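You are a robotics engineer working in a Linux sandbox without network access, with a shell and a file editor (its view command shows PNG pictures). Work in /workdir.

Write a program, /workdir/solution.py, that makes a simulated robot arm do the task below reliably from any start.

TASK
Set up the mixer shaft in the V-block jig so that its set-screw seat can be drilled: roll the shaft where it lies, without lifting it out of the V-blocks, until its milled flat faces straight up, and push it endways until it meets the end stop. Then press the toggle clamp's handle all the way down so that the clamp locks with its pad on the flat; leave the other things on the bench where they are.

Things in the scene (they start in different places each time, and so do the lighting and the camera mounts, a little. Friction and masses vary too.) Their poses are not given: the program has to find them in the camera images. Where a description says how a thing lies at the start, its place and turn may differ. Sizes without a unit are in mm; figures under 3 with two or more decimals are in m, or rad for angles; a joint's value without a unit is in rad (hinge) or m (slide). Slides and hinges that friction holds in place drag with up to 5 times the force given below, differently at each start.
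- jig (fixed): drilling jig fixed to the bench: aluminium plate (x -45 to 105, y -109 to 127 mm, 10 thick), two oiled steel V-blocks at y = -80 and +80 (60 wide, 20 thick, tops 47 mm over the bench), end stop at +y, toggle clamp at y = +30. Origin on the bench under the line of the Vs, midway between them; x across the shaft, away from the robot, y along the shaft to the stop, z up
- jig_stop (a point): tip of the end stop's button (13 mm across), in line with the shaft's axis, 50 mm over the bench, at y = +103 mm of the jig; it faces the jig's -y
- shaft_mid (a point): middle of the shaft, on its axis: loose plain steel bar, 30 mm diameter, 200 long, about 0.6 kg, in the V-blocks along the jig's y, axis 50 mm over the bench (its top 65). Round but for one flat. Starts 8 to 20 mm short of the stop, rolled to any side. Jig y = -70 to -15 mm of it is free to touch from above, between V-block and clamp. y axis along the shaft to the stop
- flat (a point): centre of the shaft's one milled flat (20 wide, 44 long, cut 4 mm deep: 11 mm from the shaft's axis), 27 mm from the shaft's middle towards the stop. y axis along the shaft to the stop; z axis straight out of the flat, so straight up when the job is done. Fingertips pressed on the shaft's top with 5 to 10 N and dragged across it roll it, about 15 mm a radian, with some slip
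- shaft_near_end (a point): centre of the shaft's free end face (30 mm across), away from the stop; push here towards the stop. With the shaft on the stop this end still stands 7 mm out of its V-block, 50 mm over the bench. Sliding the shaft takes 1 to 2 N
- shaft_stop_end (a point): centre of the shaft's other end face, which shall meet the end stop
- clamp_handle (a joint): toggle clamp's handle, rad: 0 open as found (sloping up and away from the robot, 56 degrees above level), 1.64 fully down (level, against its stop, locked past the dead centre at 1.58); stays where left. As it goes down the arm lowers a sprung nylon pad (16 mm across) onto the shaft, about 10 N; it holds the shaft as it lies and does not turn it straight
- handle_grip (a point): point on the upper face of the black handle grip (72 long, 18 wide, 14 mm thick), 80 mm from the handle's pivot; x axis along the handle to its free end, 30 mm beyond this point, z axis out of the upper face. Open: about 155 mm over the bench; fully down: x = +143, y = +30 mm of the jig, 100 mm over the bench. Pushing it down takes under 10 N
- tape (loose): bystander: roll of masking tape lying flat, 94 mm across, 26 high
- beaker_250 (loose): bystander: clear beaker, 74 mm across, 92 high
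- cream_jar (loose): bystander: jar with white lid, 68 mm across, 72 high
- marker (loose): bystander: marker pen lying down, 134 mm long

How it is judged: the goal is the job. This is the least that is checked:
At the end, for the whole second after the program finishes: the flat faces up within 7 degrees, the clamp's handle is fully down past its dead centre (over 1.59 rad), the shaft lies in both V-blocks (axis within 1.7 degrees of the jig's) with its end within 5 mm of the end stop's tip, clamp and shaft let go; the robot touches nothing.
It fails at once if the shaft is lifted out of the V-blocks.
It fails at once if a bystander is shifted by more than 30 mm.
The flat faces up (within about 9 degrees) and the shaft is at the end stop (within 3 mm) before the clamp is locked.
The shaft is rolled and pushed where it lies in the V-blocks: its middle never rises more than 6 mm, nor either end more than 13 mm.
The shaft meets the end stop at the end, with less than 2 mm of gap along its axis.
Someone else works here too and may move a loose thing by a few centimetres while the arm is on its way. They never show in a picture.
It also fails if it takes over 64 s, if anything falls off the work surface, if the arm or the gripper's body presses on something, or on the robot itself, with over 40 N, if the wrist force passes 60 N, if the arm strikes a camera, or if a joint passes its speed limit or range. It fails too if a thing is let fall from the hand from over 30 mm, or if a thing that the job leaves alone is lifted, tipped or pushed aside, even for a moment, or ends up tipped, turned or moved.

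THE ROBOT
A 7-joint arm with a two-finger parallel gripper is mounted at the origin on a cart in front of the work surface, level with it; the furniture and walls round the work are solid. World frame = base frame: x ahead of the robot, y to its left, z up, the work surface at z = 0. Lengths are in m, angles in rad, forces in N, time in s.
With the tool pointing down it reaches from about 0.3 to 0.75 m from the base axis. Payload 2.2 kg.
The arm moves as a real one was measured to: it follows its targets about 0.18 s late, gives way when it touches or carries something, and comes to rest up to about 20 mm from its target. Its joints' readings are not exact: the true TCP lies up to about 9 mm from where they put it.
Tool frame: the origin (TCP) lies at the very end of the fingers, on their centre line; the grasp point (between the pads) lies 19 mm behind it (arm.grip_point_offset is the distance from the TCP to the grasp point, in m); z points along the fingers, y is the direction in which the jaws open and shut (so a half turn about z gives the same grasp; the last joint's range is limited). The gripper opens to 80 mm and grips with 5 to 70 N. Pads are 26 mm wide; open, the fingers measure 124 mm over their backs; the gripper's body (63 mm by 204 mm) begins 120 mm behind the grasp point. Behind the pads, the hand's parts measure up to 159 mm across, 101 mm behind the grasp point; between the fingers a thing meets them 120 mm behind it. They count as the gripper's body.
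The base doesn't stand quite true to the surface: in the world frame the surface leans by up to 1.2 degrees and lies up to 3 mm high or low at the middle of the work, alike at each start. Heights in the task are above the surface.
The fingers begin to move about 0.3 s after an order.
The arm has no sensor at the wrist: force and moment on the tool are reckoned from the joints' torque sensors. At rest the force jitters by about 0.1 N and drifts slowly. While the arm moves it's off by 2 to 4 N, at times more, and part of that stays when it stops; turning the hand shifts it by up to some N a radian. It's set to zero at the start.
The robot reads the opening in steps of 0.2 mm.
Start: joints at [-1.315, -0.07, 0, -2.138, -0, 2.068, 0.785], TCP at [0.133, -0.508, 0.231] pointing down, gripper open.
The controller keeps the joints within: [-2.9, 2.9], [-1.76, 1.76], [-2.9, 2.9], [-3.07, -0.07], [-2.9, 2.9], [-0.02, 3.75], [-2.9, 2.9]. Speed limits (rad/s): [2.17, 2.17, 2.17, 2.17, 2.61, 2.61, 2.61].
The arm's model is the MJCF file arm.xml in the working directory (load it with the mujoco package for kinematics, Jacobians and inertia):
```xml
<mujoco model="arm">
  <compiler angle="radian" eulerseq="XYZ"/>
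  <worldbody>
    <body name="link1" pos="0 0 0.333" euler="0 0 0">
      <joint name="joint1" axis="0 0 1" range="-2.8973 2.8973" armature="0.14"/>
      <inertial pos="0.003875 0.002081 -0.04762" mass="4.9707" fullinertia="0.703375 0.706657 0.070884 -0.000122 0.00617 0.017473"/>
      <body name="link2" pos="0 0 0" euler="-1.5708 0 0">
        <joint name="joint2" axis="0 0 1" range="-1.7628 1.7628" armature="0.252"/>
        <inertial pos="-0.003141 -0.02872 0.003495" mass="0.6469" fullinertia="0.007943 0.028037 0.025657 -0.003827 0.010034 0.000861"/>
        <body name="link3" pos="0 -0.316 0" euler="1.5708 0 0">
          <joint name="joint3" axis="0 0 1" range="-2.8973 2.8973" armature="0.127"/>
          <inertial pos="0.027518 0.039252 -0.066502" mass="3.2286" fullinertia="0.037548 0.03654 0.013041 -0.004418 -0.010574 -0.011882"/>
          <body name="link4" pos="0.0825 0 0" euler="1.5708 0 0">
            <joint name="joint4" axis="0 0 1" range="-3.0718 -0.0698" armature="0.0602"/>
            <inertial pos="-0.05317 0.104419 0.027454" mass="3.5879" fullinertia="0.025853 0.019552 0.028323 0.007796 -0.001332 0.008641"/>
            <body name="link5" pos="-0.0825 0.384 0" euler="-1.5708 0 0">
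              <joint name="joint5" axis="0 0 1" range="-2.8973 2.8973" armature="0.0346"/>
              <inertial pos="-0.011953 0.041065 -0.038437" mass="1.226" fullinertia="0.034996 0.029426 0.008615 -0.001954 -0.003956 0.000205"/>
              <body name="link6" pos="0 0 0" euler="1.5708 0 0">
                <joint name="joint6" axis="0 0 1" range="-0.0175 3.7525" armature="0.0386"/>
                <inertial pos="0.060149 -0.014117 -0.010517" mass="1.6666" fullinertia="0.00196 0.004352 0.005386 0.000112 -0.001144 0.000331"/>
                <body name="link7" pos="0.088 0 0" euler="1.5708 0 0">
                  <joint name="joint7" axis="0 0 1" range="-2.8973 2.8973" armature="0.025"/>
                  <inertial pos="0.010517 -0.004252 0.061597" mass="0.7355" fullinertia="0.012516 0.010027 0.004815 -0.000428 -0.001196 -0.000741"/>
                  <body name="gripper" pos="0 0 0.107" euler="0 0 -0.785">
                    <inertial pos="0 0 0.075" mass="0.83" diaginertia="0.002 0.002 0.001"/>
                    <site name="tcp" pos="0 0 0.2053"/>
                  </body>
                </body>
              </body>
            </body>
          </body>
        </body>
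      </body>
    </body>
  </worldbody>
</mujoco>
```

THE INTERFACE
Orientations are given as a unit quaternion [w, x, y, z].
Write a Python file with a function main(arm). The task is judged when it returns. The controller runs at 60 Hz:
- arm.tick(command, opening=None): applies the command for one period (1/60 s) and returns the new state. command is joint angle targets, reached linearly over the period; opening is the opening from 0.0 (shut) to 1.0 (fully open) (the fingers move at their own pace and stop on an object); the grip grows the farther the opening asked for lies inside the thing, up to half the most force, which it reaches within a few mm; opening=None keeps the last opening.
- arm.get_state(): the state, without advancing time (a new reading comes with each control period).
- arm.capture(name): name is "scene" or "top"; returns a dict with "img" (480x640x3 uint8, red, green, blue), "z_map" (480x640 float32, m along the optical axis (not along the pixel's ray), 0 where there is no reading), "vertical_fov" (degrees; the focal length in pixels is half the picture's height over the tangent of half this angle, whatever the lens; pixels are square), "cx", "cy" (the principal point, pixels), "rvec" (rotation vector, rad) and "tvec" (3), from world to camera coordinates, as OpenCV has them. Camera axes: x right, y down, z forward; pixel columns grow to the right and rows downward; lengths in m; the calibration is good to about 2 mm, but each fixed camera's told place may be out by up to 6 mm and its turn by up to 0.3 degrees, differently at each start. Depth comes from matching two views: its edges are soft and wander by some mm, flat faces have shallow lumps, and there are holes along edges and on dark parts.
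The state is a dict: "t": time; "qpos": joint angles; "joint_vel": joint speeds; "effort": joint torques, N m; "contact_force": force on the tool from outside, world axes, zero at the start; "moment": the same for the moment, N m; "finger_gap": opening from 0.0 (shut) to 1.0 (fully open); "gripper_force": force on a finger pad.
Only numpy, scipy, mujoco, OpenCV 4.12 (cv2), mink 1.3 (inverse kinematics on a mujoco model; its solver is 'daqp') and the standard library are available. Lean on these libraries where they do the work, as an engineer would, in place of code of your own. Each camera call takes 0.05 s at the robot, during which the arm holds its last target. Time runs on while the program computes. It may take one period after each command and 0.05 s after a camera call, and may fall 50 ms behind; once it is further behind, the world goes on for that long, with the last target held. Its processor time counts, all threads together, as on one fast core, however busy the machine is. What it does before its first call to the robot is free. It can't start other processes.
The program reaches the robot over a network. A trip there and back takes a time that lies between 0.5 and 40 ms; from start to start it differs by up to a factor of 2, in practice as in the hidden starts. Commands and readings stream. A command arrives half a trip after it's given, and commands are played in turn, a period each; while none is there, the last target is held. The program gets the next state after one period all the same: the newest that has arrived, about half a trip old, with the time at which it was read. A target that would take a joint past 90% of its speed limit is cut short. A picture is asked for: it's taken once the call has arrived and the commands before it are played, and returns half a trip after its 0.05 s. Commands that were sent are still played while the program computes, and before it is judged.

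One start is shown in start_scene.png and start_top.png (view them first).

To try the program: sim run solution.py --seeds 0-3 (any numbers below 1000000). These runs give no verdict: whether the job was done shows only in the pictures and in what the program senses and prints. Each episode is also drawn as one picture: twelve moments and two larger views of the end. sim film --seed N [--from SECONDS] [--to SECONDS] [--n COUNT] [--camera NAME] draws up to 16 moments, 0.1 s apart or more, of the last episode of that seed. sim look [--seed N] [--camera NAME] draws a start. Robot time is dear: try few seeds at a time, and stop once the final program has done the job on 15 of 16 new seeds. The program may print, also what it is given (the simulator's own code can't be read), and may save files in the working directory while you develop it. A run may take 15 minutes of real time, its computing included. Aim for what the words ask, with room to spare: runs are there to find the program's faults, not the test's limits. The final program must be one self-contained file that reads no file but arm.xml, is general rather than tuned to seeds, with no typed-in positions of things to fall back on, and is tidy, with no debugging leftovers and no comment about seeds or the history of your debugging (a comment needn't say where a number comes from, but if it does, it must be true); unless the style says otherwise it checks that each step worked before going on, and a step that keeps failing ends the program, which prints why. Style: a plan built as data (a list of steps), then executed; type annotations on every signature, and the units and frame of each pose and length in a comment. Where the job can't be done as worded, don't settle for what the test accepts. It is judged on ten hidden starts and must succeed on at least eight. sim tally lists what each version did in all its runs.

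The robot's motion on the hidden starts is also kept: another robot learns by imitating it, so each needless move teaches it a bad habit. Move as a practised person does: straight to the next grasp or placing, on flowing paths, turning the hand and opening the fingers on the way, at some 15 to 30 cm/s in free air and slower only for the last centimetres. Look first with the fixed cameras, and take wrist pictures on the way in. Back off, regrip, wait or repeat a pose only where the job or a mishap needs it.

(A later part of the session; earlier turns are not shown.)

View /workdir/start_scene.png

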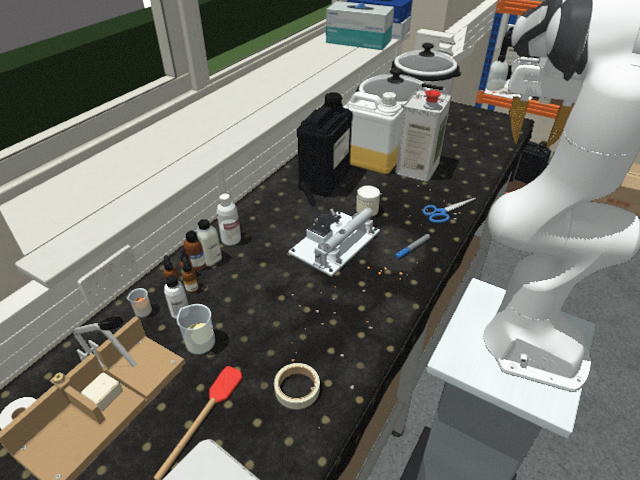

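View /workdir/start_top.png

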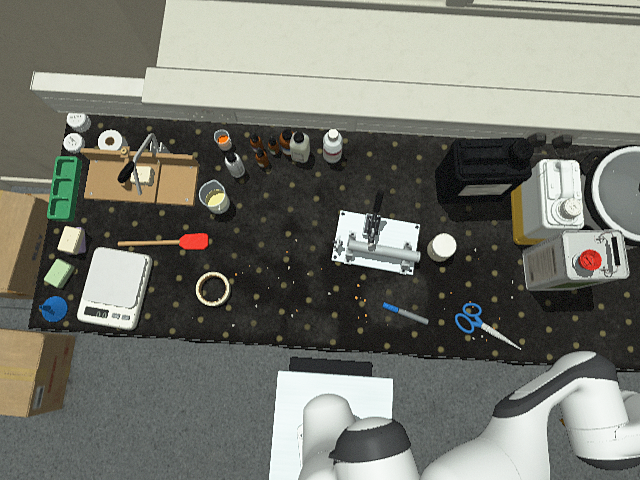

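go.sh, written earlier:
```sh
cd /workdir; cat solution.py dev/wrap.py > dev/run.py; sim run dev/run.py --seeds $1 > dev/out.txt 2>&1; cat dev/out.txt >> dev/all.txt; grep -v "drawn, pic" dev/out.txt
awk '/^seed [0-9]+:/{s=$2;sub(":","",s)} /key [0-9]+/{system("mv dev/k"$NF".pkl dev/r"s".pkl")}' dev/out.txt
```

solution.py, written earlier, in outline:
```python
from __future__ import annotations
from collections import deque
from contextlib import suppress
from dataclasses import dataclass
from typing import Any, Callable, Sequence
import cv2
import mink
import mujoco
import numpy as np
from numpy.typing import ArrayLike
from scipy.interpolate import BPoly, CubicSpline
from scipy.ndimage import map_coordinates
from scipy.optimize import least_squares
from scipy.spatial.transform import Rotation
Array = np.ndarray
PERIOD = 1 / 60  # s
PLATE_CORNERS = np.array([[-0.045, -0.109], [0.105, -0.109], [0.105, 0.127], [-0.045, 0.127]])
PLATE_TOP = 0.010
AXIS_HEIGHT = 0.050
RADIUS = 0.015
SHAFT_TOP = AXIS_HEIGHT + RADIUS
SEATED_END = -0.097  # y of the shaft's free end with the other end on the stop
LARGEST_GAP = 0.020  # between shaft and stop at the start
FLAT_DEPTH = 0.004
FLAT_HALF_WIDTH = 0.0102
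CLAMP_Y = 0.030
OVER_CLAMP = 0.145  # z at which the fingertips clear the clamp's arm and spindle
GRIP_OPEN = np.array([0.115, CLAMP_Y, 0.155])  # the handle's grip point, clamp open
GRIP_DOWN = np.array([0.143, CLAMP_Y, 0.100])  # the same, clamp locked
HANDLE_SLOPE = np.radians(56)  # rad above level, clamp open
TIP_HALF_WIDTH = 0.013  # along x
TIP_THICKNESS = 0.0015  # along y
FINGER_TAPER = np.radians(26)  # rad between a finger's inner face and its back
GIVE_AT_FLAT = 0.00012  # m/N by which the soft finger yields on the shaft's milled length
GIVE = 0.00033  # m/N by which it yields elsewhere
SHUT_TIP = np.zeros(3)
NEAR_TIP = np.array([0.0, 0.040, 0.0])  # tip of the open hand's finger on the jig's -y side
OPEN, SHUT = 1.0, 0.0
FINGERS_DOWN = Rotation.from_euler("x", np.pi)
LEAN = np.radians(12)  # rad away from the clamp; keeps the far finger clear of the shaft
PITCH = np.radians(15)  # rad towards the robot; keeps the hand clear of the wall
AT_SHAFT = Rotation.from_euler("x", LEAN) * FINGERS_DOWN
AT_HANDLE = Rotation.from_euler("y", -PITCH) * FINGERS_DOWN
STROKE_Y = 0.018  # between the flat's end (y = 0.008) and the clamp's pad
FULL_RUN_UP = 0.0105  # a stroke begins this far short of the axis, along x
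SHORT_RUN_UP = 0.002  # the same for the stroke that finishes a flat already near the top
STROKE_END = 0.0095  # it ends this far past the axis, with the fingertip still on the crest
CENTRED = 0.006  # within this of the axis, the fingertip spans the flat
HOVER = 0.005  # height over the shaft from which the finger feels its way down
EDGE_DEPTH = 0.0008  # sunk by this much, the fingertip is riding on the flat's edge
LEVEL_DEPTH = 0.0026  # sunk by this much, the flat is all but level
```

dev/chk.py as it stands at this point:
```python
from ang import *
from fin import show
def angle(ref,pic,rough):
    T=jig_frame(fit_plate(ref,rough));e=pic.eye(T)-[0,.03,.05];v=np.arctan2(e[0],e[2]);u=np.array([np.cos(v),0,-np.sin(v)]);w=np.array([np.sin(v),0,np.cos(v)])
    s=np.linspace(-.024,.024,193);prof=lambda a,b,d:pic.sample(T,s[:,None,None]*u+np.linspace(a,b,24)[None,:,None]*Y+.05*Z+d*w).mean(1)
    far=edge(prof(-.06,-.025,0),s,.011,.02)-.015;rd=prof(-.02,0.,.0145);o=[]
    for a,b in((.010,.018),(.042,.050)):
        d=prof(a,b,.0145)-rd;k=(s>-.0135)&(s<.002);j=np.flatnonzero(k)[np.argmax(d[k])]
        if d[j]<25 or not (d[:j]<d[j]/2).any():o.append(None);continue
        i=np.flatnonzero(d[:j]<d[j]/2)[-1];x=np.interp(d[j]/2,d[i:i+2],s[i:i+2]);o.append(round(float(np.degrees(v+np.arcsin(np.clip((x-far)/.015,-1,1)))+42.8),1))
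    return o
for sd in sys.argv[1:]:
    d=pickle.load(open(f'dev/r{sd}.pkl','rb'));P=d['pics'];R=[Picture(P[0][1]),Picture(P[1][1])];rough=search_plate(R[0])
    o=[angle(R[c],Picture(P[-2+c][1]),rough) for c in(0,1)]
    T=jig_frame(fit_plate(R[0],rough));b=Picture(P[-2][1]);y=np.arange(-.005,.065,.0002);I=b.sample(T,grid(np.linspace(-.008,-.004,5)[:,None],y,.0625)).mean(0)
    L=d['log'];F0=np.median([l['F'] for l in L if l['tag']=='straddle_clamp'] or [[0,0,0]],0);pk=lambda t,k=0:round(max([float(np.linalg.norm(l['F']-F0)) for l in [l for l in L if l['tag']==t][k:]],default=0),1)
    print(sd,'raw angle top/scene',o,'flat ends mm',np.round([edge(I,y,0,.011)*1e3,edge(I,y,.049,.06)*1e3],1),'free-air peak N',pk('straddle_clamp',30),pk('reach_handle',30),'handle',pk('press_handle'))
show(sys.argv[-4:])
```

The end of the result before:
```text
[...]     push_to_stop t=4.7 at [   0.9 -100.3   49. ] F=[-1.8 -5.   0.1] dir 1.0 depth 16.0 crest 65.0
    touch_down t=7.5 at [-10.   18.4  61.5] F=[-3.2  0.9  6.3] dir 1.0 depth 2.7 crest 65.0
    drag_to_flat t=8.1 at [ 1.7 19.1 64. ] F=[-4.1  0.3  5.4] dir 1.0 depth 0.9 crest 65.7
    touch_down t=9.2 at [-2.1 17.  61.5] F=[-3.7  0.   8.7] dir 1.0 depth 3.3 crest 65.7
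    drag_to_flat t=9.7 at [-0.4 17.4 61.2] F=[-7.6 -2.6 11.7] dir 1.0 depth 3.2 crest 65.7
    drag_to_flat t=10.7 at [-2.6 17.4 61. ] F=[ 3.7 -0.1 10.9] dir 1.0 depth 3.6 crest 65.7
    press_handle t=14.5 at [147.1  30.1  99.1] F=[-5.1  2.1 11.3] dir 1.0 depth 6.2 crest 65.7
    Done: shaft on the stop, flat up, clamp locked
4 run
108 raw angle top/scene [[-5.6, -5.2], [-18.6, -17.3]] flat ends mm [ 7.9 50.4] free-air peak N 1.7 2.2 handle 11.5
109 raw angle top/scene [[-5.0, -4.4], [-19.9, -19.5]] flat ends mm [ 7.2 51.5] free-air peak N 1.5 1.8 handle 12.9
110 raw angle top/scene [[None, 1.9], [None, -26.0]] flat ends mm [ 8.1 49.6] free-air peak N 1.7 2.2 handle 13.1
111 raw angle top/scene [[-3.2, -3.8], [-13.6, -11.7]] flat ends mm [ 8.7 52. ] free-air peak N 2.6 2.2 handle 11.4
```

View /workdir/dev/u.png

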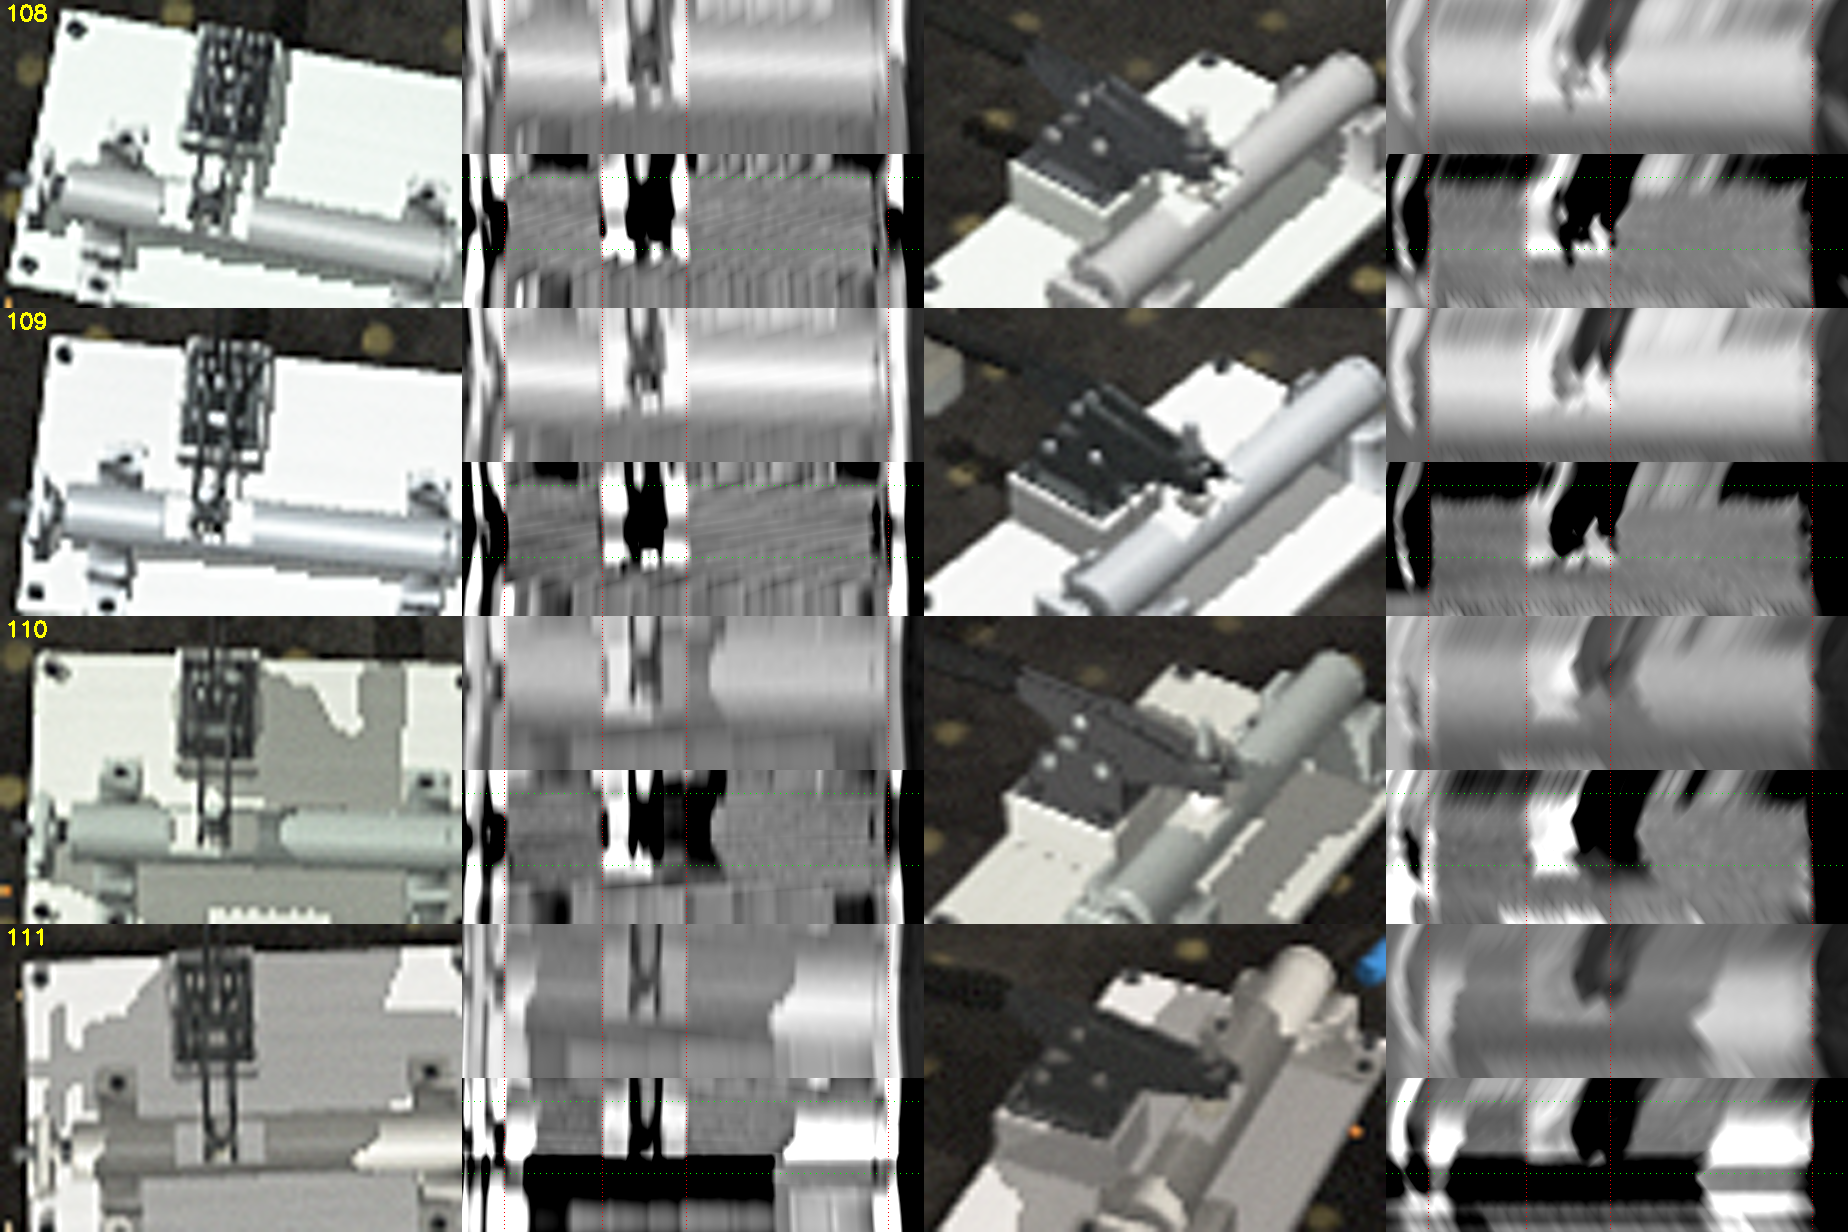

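```bash
cd /workdir; bash dev/go.sh 112-115 | grep -vE "correct|look|reach_|straddle|printed|key|withdraw"; python dev/chk.py 112 113 114 115
```

View /workdir/dev/u.png

```text
seed 112: ran (18.48 s, 0.35 s of it while the program computed)
  peaks (forces smoothed over 0.04 s; joint_speed as a share of its limit): {'wrist_N': 14.5, 'joint_speed': 0.69}
    push_to_stop t=4.7 at [ -2.6 -99.7  51.8] F=[-0.5 -5.3  3.3] dir -1.0 depth 12.9 crest 65.0
    touch_down t=7.4 at [11.1 18.6 63.3] F=[-0.2 -0.4  6.6] dir -1.0 depth 0.8 crest 65.0
    drag_to_flat t=8.4 at [-9.7 20.5 64.4] F=[3.7 0.  5.9] dir -1.0 depth 0.2 crest 65.4
    touch_down t=9.6 at [10.5 17.6 63.5] F=[-0.4 -1.6  5.1] dir -1.0 depth 1.3 crest 65.4
    drag_to_flat t=10.9 at [-2.4 18.3 60.7] F=[ 5.8 -0.2 10.8] dir -1.0 depth 3.3 crest 65.4
    press_handle t=14.8 at [146.1  30.   98.3] F=[-2.6 -2.6 12.3] dir -1.0 depth 5.8 crest 65.4
    Done: shaft on the stop, flat up, clamp locked
seed 113: ran (19.37 s, 0.5 s of it while the program computed)
  peaks (forces smoothed over 0.04 s; joint_speed as a share of its limit): {'wrist_N': 16.06, 'joint_speed': 0.46}
    push_to_stop t=4.9 at [ -0.2 -99.7  51.3] F=[-3.6 -5.7  2.2] dir -1.0 depth 13.4 crest 65.0
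    touch_down t=7.6 at [11.  18.  64.6] F=[-3.8 -0.2  6.9] dir -1.0 depth -0.5 crest 65.0
    drag_to_flat t=8.6 at [-9.1 19.2 63. ] F=[-1.3 -0.7  9.8] dir -1.0 depth 0.9 crest 65.0
    touch_down t=9.8 at [ 2.6 17.5 61.1] F=[-6.6 -0.1  7.3] dir -1.0 depth 3.2 crest 65.0
    drag_to_flat t=10.6 at [ 0.2 17.9 60.3] F=[ 3.9 -0.4 11.5] dir -1.0 depth 3.4 crest 65.0
    drag_to_flat t=11.6 at [ 1.4 18.  60.4] F=[-7.4 -2.8 13.4] dir -1.0 depth 3.1 crest 65.0
    press_handle t=15.7 at [147.8  30.7  97.3] F=[-8.4  0.9 12.3] dir -1.0 depth 7.6 crest 65.0
    Done: shaft on the stop, flat up, clamp locked
seed 114: ran (20.27 s, 0.33 s of it while the program computed)
  peaks (forces smoothed over 0.04 s; joint_speed as a share of its limit): {'wrist_N': 16.03, 'joint_speed': 0.57}
    push_to_stop t=4.5 at [ -0.3 -99.5  52. ] F=[-2.4 -3.3 -0. ] dir -1.0 depth 13.0 crest 65.0
    touch_down t=7.2 at [11.  18.6 63.1] F=[-2.5  1.9  5.5] dir -1.0 depth 1.0 crest 65.0
    drag_to_flat t=8.2 at [-9.9 19.3 63.6] F=[2.6 3.2 7.2] dir -1.0 depth 0.5 crest 65.2
    touch_down t=9.3 at [10.3 17.  64.2] F=[-3.3  2.9  5.5] dir -1.0 depth 0.2 crest 65.2
    drag_to_flat t=10.2 at [-7.2 18.5 63.1] F=[2.  1.8 9.3] dir -1.0 depth 0.8 crest 65.1
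    touch_down t=11.3 at [ 2.2 17.  60.9] F=[-2.2  3.5  7.3] dir -1.0 depth 3.4 crest 65.1
    drag_to_flat t=11.9 at [-0.1 17.6 60.7] F=[4.5 0.2 9.7] dir -1.0 depth 3.3 crest 65.1
    drag_to_flat t=12.7 at [ 1.1 17.8 60.6] F=[-6.7 -0.6 13.5] dir -1.0 depth 2.9 crest 65.1
    press_handle t=16.6 at [147.8  31.1  99. ] F=[-6.5  4.8 10.2] dir -1.0 depth 6.1 crest 65.1
    Done: shaft on the stop, flat up, clamp locked
seed 115: ran (21.1 s, 0.35 s of it while the program computed)
  peaks (forces smoothed over 0.04 s; joint_speed as a share of its limit): {'wrist_N': 15.63, 'joint_speed': 0.56}
    push_to_stop t=5.0 at [ -0.1 -99.5  52.1] F=[ 2.  -8.6 -0.8] dir -1.0 depth 13.0 crest 65.0
    touch_down t=7.6 at [11.1 18.5 66.5] F=[ 1.3 -2.6  6.5] dir -1.0 depth -2.4 crest 65.0
    drag_to_flat t=8.7 at [-9.8 19.8 63.6] F=[ 5.1 -3.4  7.7] dir -1.0 depth 0.4 crest 65.1
    touch_down t=9.8 at [10.7 16.7 64.2] F=[-0.5 -3.3  6. ] dir -1.0 depth 0.1 crest 65.1
    drag_to_flat t=10.5 at [-2.6 18.6 62.6] F=[ 4.2 -3.   7.6] dir -1.0 depth 1.5 crest 65.0
    touch_down t=11.6 at [ 2.5 17.2 61. ] F=[-1.6 -3.2  7. ] dir -1.0 depth 3.2 crest 65.0
    drag_to_flat t=12.4 at [ 0.  17.7 60.5] F=[ 8.1 -4.  11. ] dir -1.0 depth 3.3 crest 65.0
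    drag_to_flat t=13.5 at [ 1.9 17.8 60.6] F=[-3.  -6.1 13.7] dir -1.0 depth 2.8 crest 65.0
    press_handle t=17.4 at [147.7  31.4  98.2] F=[-3.1 -1.3 11.1] dir -1.0 depth 6.8 crest 65.0
    Done: shaft on the stop, flat up, clamp locked
4 run
112 raw angle top/scene [[-17.6, -12.4], [None, -12.6]] flat ends mm [10.5 50.1] free-air peak N 1.6 2.2 handle 12.3
113 raw angle top/scene [[-5.9, -4.7], [4.5, 0.6]] flat ends mm [ 8.  53.2] free-air peak N 1.8 2.4 handle 11.8
114 raw angle top/scene [[-13.8, -11.3], [None, None]] flat ends mm [ 8.2 50.4] free-air peak N 1.8 1.8 handle 11.8
115 raw angle top/scene [[-5.7, -8.2], [6.6, 4.7]] flat ends mm [ 7.9 51.5] free-air peak N 2.2 2.7 handle 12.5
```

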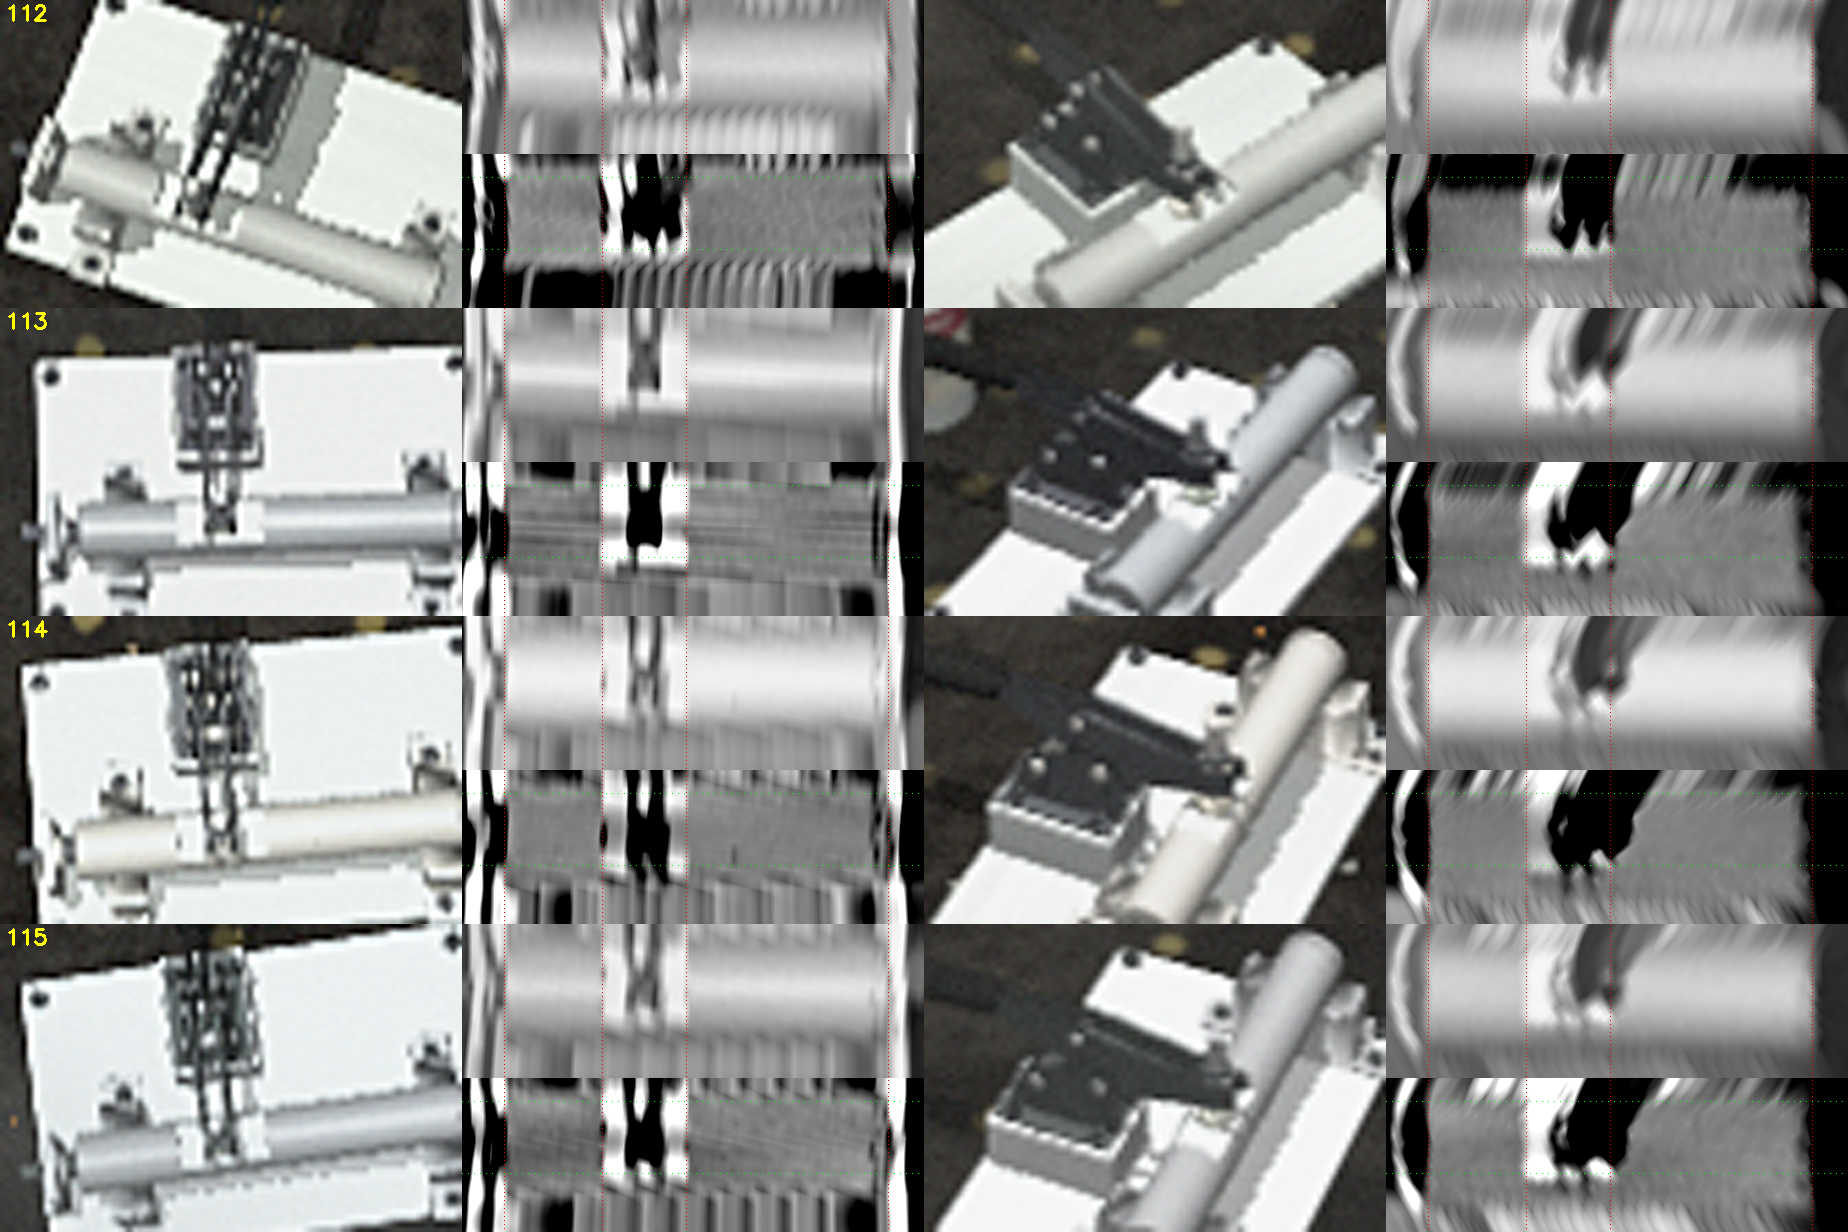

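```bash
cd /workdir; bash dev/go.sh 116-117 | grep -vE "correct|look|reach_|straddle|printed|key|withdraw"; sed -i 's/show(sys.argv\[-4:\])/show(sys.argv[1:][-4:])/' dev/chk.py; python dev/chk.py 103 116 117; sim run solution.py --seeds 118-119
```

View /workdir/dev/u.png

```text
seed 116: ran (21.51 s, 0.1 s of it while the program computed)
  peaks (forces smoothed over 0.04 s; joint_speed as a share of its limit): {'wrist_N': 15.36, 'joint_speed': 0.46}
    push_to_stop t=4.7 at [  0.6 -99.9  50.8] F=[-0.9 -4.2  2.5] dir -1.0 depth 13.9 crest 65.0
    touch_down t=7.5 at [11.1 18.1 62.1] F=[-1.8  1.7  5.9] dir -1.0 depth 2.1 crest 65.0
    drag_to_flat t=8.5 at [-9.7 19.1 63.9] F=[2.7 2.3 7.9] dir -1.0 depth 0.2 crest 65.1
    touch_down t=9.6 at [10.5 17.8 64.3] F=[-2.2  2.   6.3] dir -1.0 depth 0.1 crest 65.1
    drag_to_flat t=10.6 at [-10.   18.4  63.2] F=[0.8 2.6 8.6] dir -1.0 depth 0.9 crest 65.1
    touch_down t=11.8 at [ 2.  17.  61.2] F=[-2.9  2.2  7.3] dir -1.0 depth 3.1 crest 65.1
    drag_to_flat t=12.7 at [-1.8 17.5 60.1] F=[ 5.1  1.6 13.8] dir -1.0 depth 3.4 crest 65.1
    drag_to_flat t=13.9 at [ 0.1 17.6 60.5] F=[-6.  -1.9 15. ] dir -1.0 depth 3.0 crest 65.1
    press_handle t=17.8 at [147.1  30.3  98.8] F=[-6.6  2.8 11.9] dir -1.0 depth 5.8 crest 65.1
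    Done: shaft on the stop, flat up, clamp locked
seed 117: ran (20.67 s, 0.21 s of it while the program computed)
  peaks (forces smoothed over 0.04 s; joint_speed as a share of its limit): {'wrist_N': 14.13, 'joint_speed': 0.47}
    push_to_stop t=4.6 at [ -1.7 -98.8  55.1] F=[-1.7 -3.3  2.1] dir -1.0 depth 9.7 crest 65.0
    touch_down t=7.3 at [11.  18.  65.6] F=[-1.7  3.4  5.4] dir -1.0 depth -1.2 crest 65.0
    drag_to_flat t=8.4 at [-9.5 19.1 63.9] F=[2.7 2.1 8.6] dir -1.0 depth 0.1 crest 65.0
    touch_down t=9.5 at [10.6 17.1 64.4] F=[-1.9  2.7  6.7] dir -1.0 depth -0.1 crest 65.0
    drag_to_flat t=10.2 at [-3.9 18.2 62. ] F=[1.2 1.2 8.5] dir -1.0 depth 2.2 crest 65.0
    touch_down t=11.3 at [ 2.3 17.8 61.2] F=[-2.4  2.6  5.6] dir -1.0 depth 3.2 crest 65.0
    drag_to_flat t=12.1 at [ 0.5 18.1 60.3] F=[ 6.   2.  11.3] dir -1.0 depth 3.4 crest 65.0
    drag_to_flat t=13.1 at [ 1.8 18.1 60.6] F=[-5.2  0.4 13.7] dir -1.0 depth 2.8 crest 65.0
    press_handle t=17.0 at [147.7  30.7  99.1] F=[-2.7  4.2 12.4] dir -1.0 depth 5.7 crest 65.0
    Done: shaft on the stop, flat up, clamp locked
2 run
103 raw angle top/scene [[-6.6, -8.1], [2.3, 3.1]] flat ends mm [ 8.8 50.9] free-air peak N 2.0 2.1 handle 14.7
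116 raw angle top/scene [[-6.6, -7.2], [2.1, 2.5]] flat ends mm [ 8.5 51. ] free-air peak N 2.0 2.5 handle 12.1
117 raw angle top/scene [[None, None], [None, None]] flat ends mm [ 8.2 49.4] free-air peak N 2.1 1.8 handle 11.7
seed 118: ran (17.3 s, 0.25 s of it while the program computed)
  peaks (forces smoothed over 0.04 s; joint_speed as a share of its limit): {'wrist_N': 16.51, 'joint_speed': 0.29}
  printed:
    Done: shaft on the stop, flat up, clamp locked
seed 119: ran (16.67 s, 0.25 s of it while the program computed)
  peaks (forces smoothed over 0.04 s; joint_speed as a share of its limit): {'wrist_N': 16.16, 'joint_speed': 0.32}
  printed:
    Done: shaft on the stop, flat up, clamp locked
seed 118 drawn, picture: /workdir/pics/film_65_118.png
seed 119 drawn, picture: /workdir/pics/film_65_119.png
2 run
```

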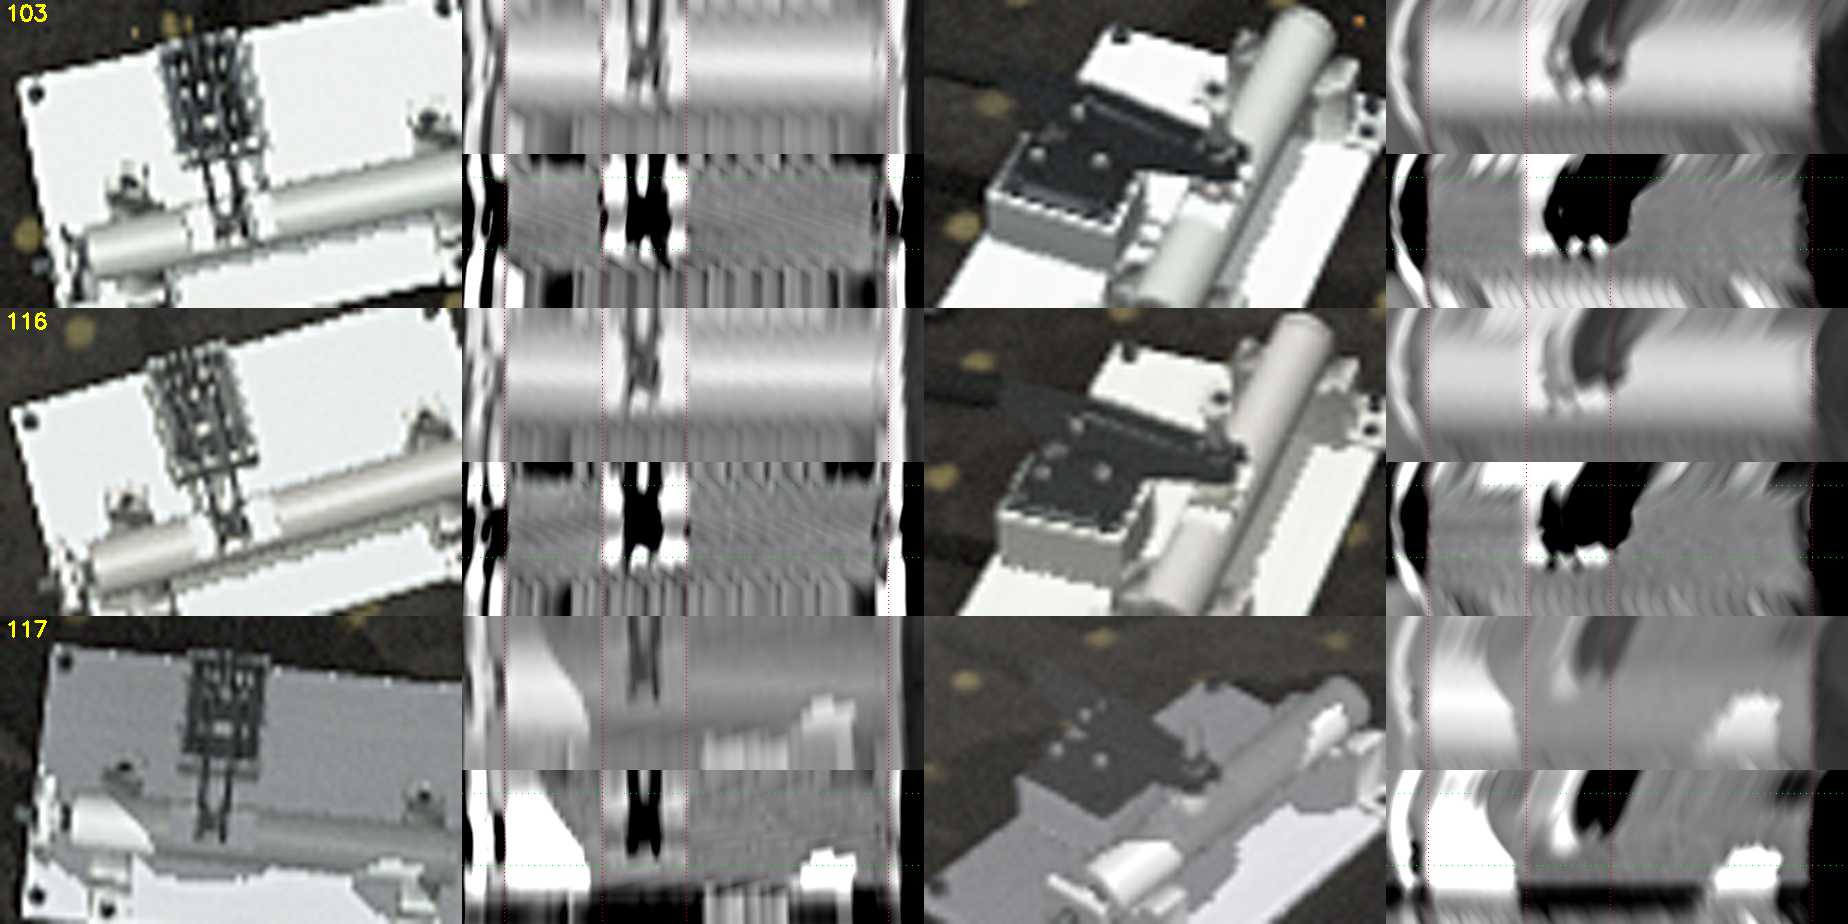

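View /workdir/pics/film_65_118.png

View /workdir/pics/film_65_119.png

```bash
cd /workdir; ls pics | grep -E "_11[7-9]"; sim film --help 2>&1 | head -20; sim tally | tail -30
```

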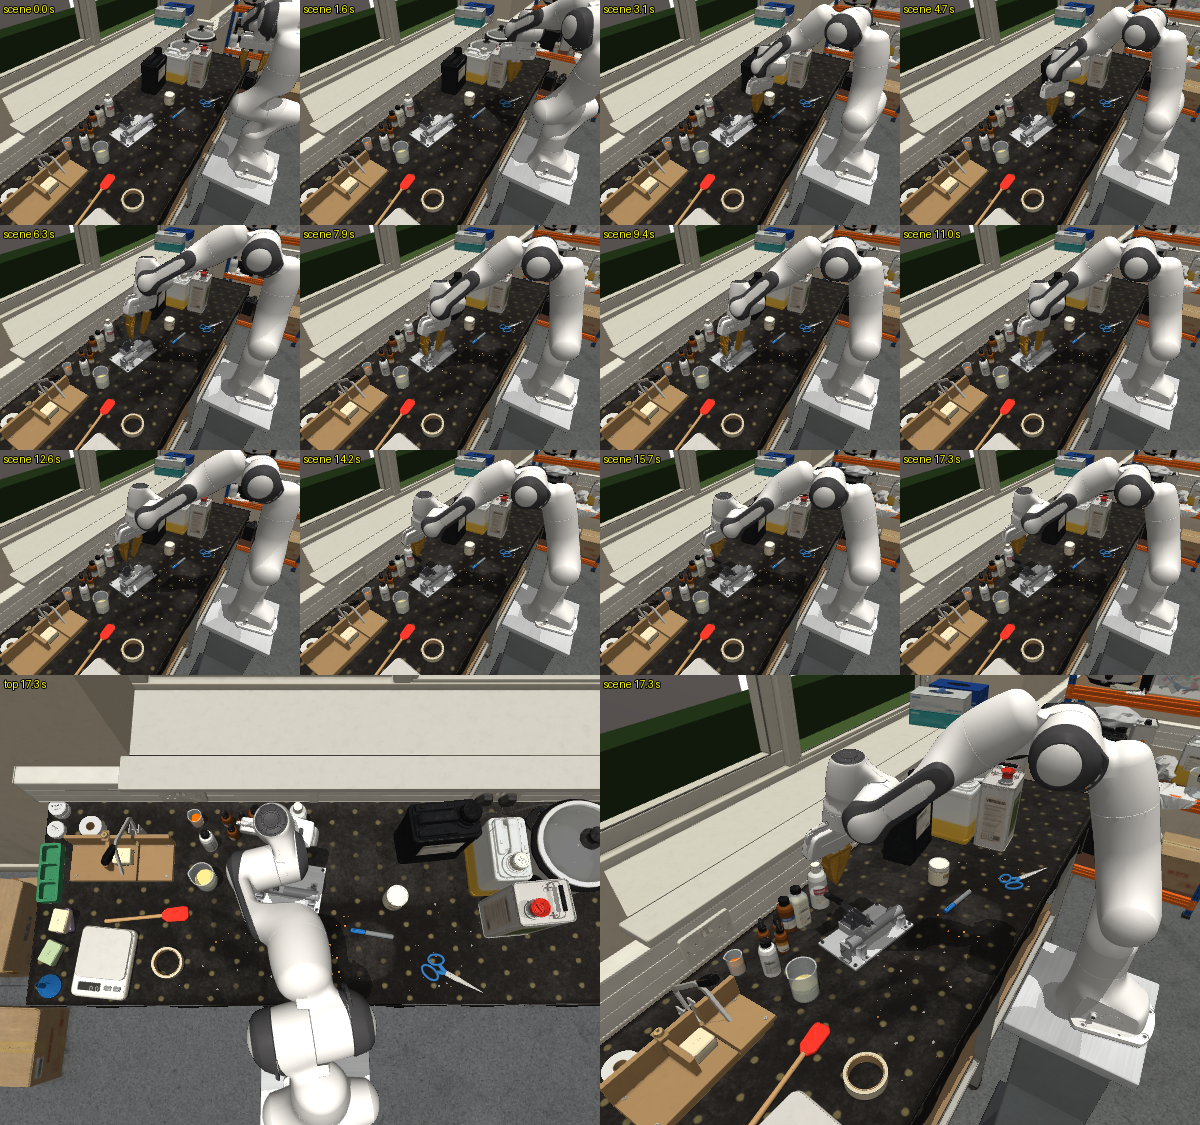

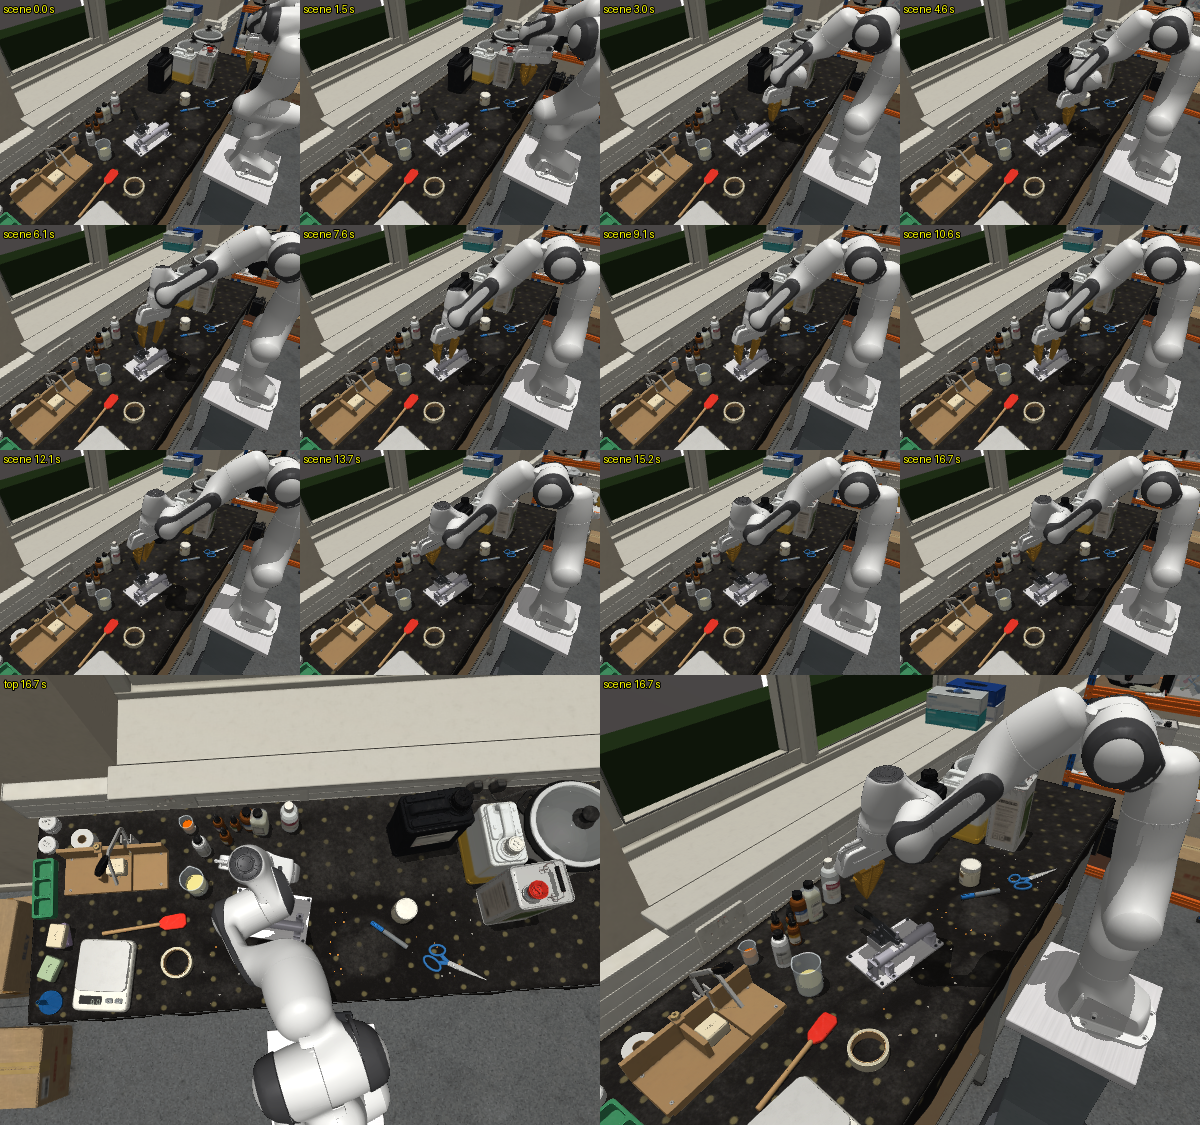

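```text
film_63_117.png
film_65_118.png
film_65_119.png
usage: sim film [-h] [--seed SEED] [--from START] [--to STOP] [--n N]
                [--camera CAMERA]

options:
  -h, --help       show this help message and exit
  --seed SEED
  --from START
  --to STOP
  --n N
  --camera CAMERA
versions 1-1: 9 runs
version 2, dev/run.py: 1 runs, on seeds 7; peak wrist force 12 N, highest fall 0 mm, largest shift of a thing to be left alone 0 mm
version 3, dev/run.py: 1 runs, on seeds 7; peak wrist force 9 N, highest fall 0 mm, largest shift of a thing to be left alone 0 mm
version 4, dev/cap.py: 18 runs, on seeds 9-26; peak wrist force 0 N, highest fall 0 mm, largest shift of a thing to be left alone 0 mm
version 5, dev/run.py: 2 runs, on seeds 5,7; peak wrist force 22 N, highest fall 0 mm, largest shift of a thing to be left alone 0 mm
version 6, dev/run.py: 2 runs, on seeds 5,7; peak wrist force 22 N, highest fall 0 mm, largest shift of a thing to be left alone 0 mm
version 7, dev/run.py: 4 runs, on seeds 0-3; peak wrist force 15 N, highest fall 0 mm, largest shift of a thing to be left alone 0 mm
version 8, dev/run.py: 4 runs, on seeds 1-4; peak wrist force 17 N, highest fall 0 mm, largest shift of a thing to be left alone 0 mm
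version 9, dev/run.py: 4 runs, on seeds 100-103; peak wrist force 16 N, highest fall 0 mm, largest shift of a thing to be left alone 0 mm
version 10, dev/run.py: 2 runs, on seeds 101-102; peak wrist force 21 N, highest fall 0 mm, largest shift of a thing to be left alone 0 mm
version 11, dev/run.py: 14 runs, on seeds 104-117; peak wrist force 17 N, highest fall 0 mm, largest shift of a thing to be left alone 0 mm
version 12, dev/run.py: 2 runs, on seeds 103,106; peak wrist force 18 N, highest fall 0 mm, largest shift of a thing to be left alone 0 mm
version 13, solution.py as it stands: 2 runs, on seeds 118-119; peak wrist force 16 N, highest fall 0 mm, largest shift of a thing to be left alone 0 mm
```

```bash
cd /workdir; python - <<'E'
import sys,pickle;sys.path.insert(0,'.')
from solution import *
def st(a):
    a=a.astype(float);return np.clip((a-50)*255/130,0,255).astype('u1')
o=[]
for f,(u,v) in (('pics/film_65_118.png',(862,930)),('pics/film_65_119.png',(890,948))):
    a=cv2.imread(f);o.append(cv2.resize(st(a[v-40:v+40,u-45:u+45]),None,fx=7,fy=7,interpolation=2))
P=pickle.load(open('dev/r117.pkl','rb'))['pics'];R=[Picture(P[0][1]),Picture(P[1][1])];a=fit_plate(R[0],search_plate(R[0]));T=[jig_frame(a),jig_frame(fit_plate(R[1],a))];q=[]
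for c in(0,1):
    p=Picture(P[-2+c][1]);u,v=R[c].project(T[c],np.array([0,.02,.06])).astype(int);q.append(cv2.resize(np.clip((p.rgb[v-40:v+40,u-45:u+45,::-1]-80)*3.2,0,255).astype('u1'),None,fx=7,fy=7,interpolation=2))
cv2.imwrite('dev/u.png',np.vstack([np.hstack(o),np.hstack(q)]))
E
grep -nE "seed|debug|TODO|print\(" solution.py; awk 'length>110' solution.py; python -m pyflakes solution.py 2>&1 | head -3; md5sum solution.py
```

View /workdir/dev/u.png

```text
737:            print(f"{step.name}: {failure}; trying again")
749:            print(f"Gave up at '{step.name}': {failure}")
754:    print("Done: shaft on the stop, flat up, clamp locked")
a5192b35421ce8bb386fdaa7beb077df  solution.py
```

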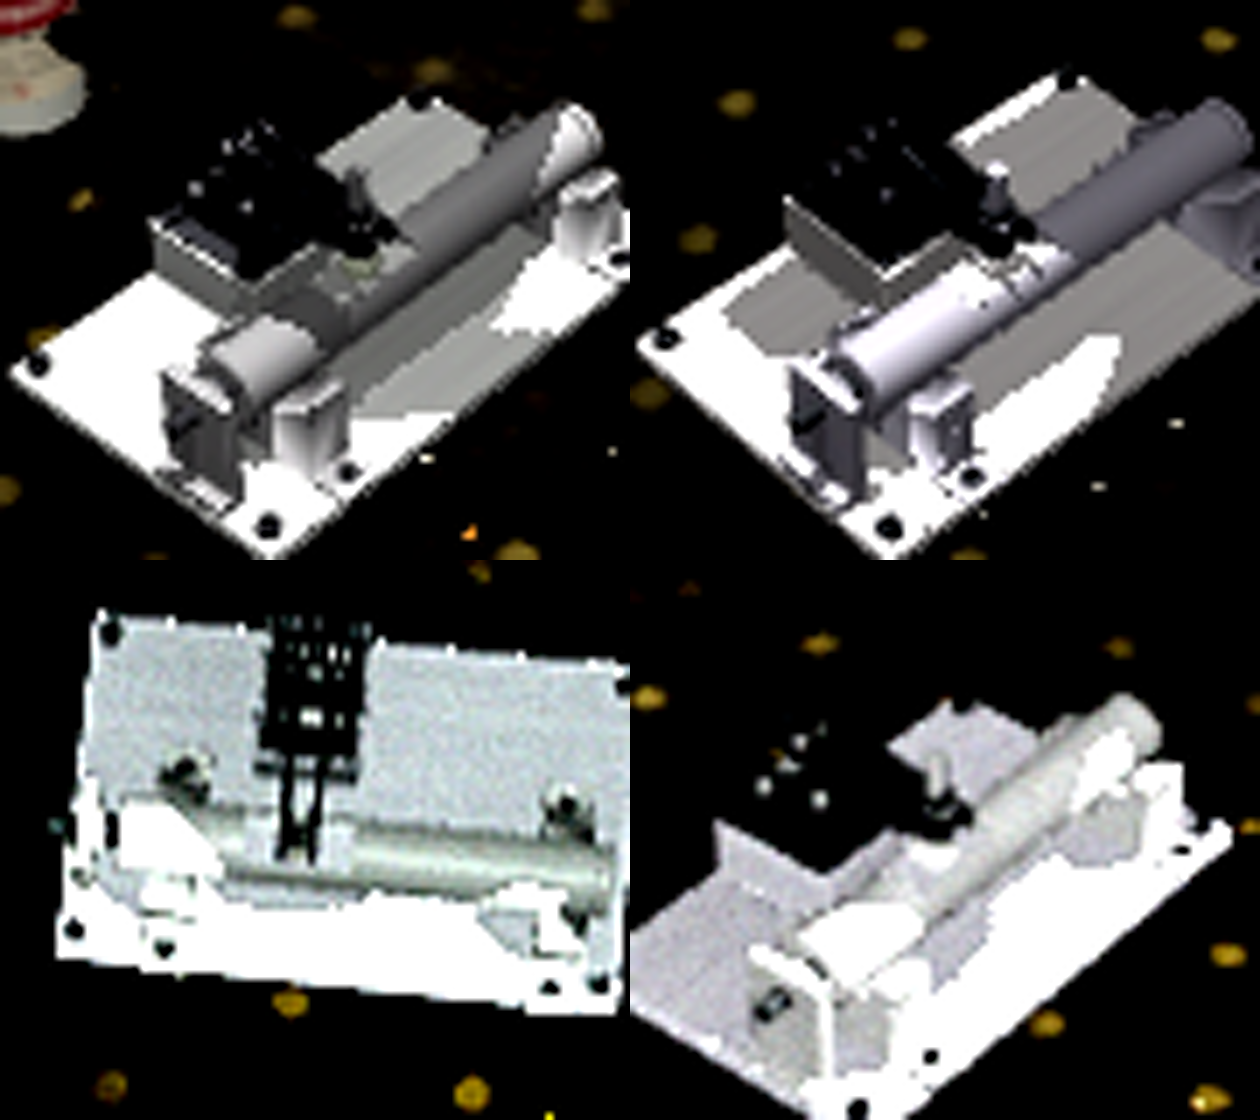

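```bash
cd /workdir; python - <<'E'
import cv2,numpy as np
a=cv2.imread('pics/film_65_119.png')[948-30:948+25,890-30:890+35]
cv2.imwrite('dev/u.png',np.hstack([cv2.resize(b,None,fx=11,fy=11,interpolation=2) for b in (a,np.clip((a.astype(float)-120)*2,0,255).astype('u1'))]))
E
```

View /workdir/dev/u.png

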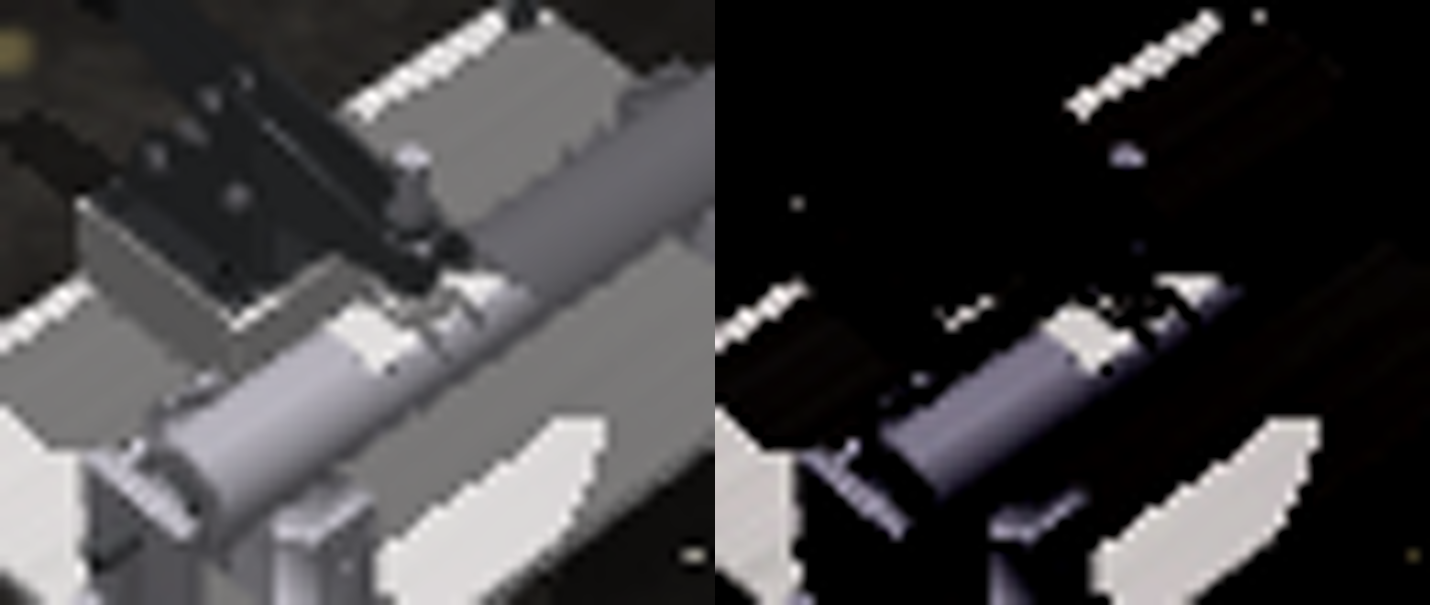

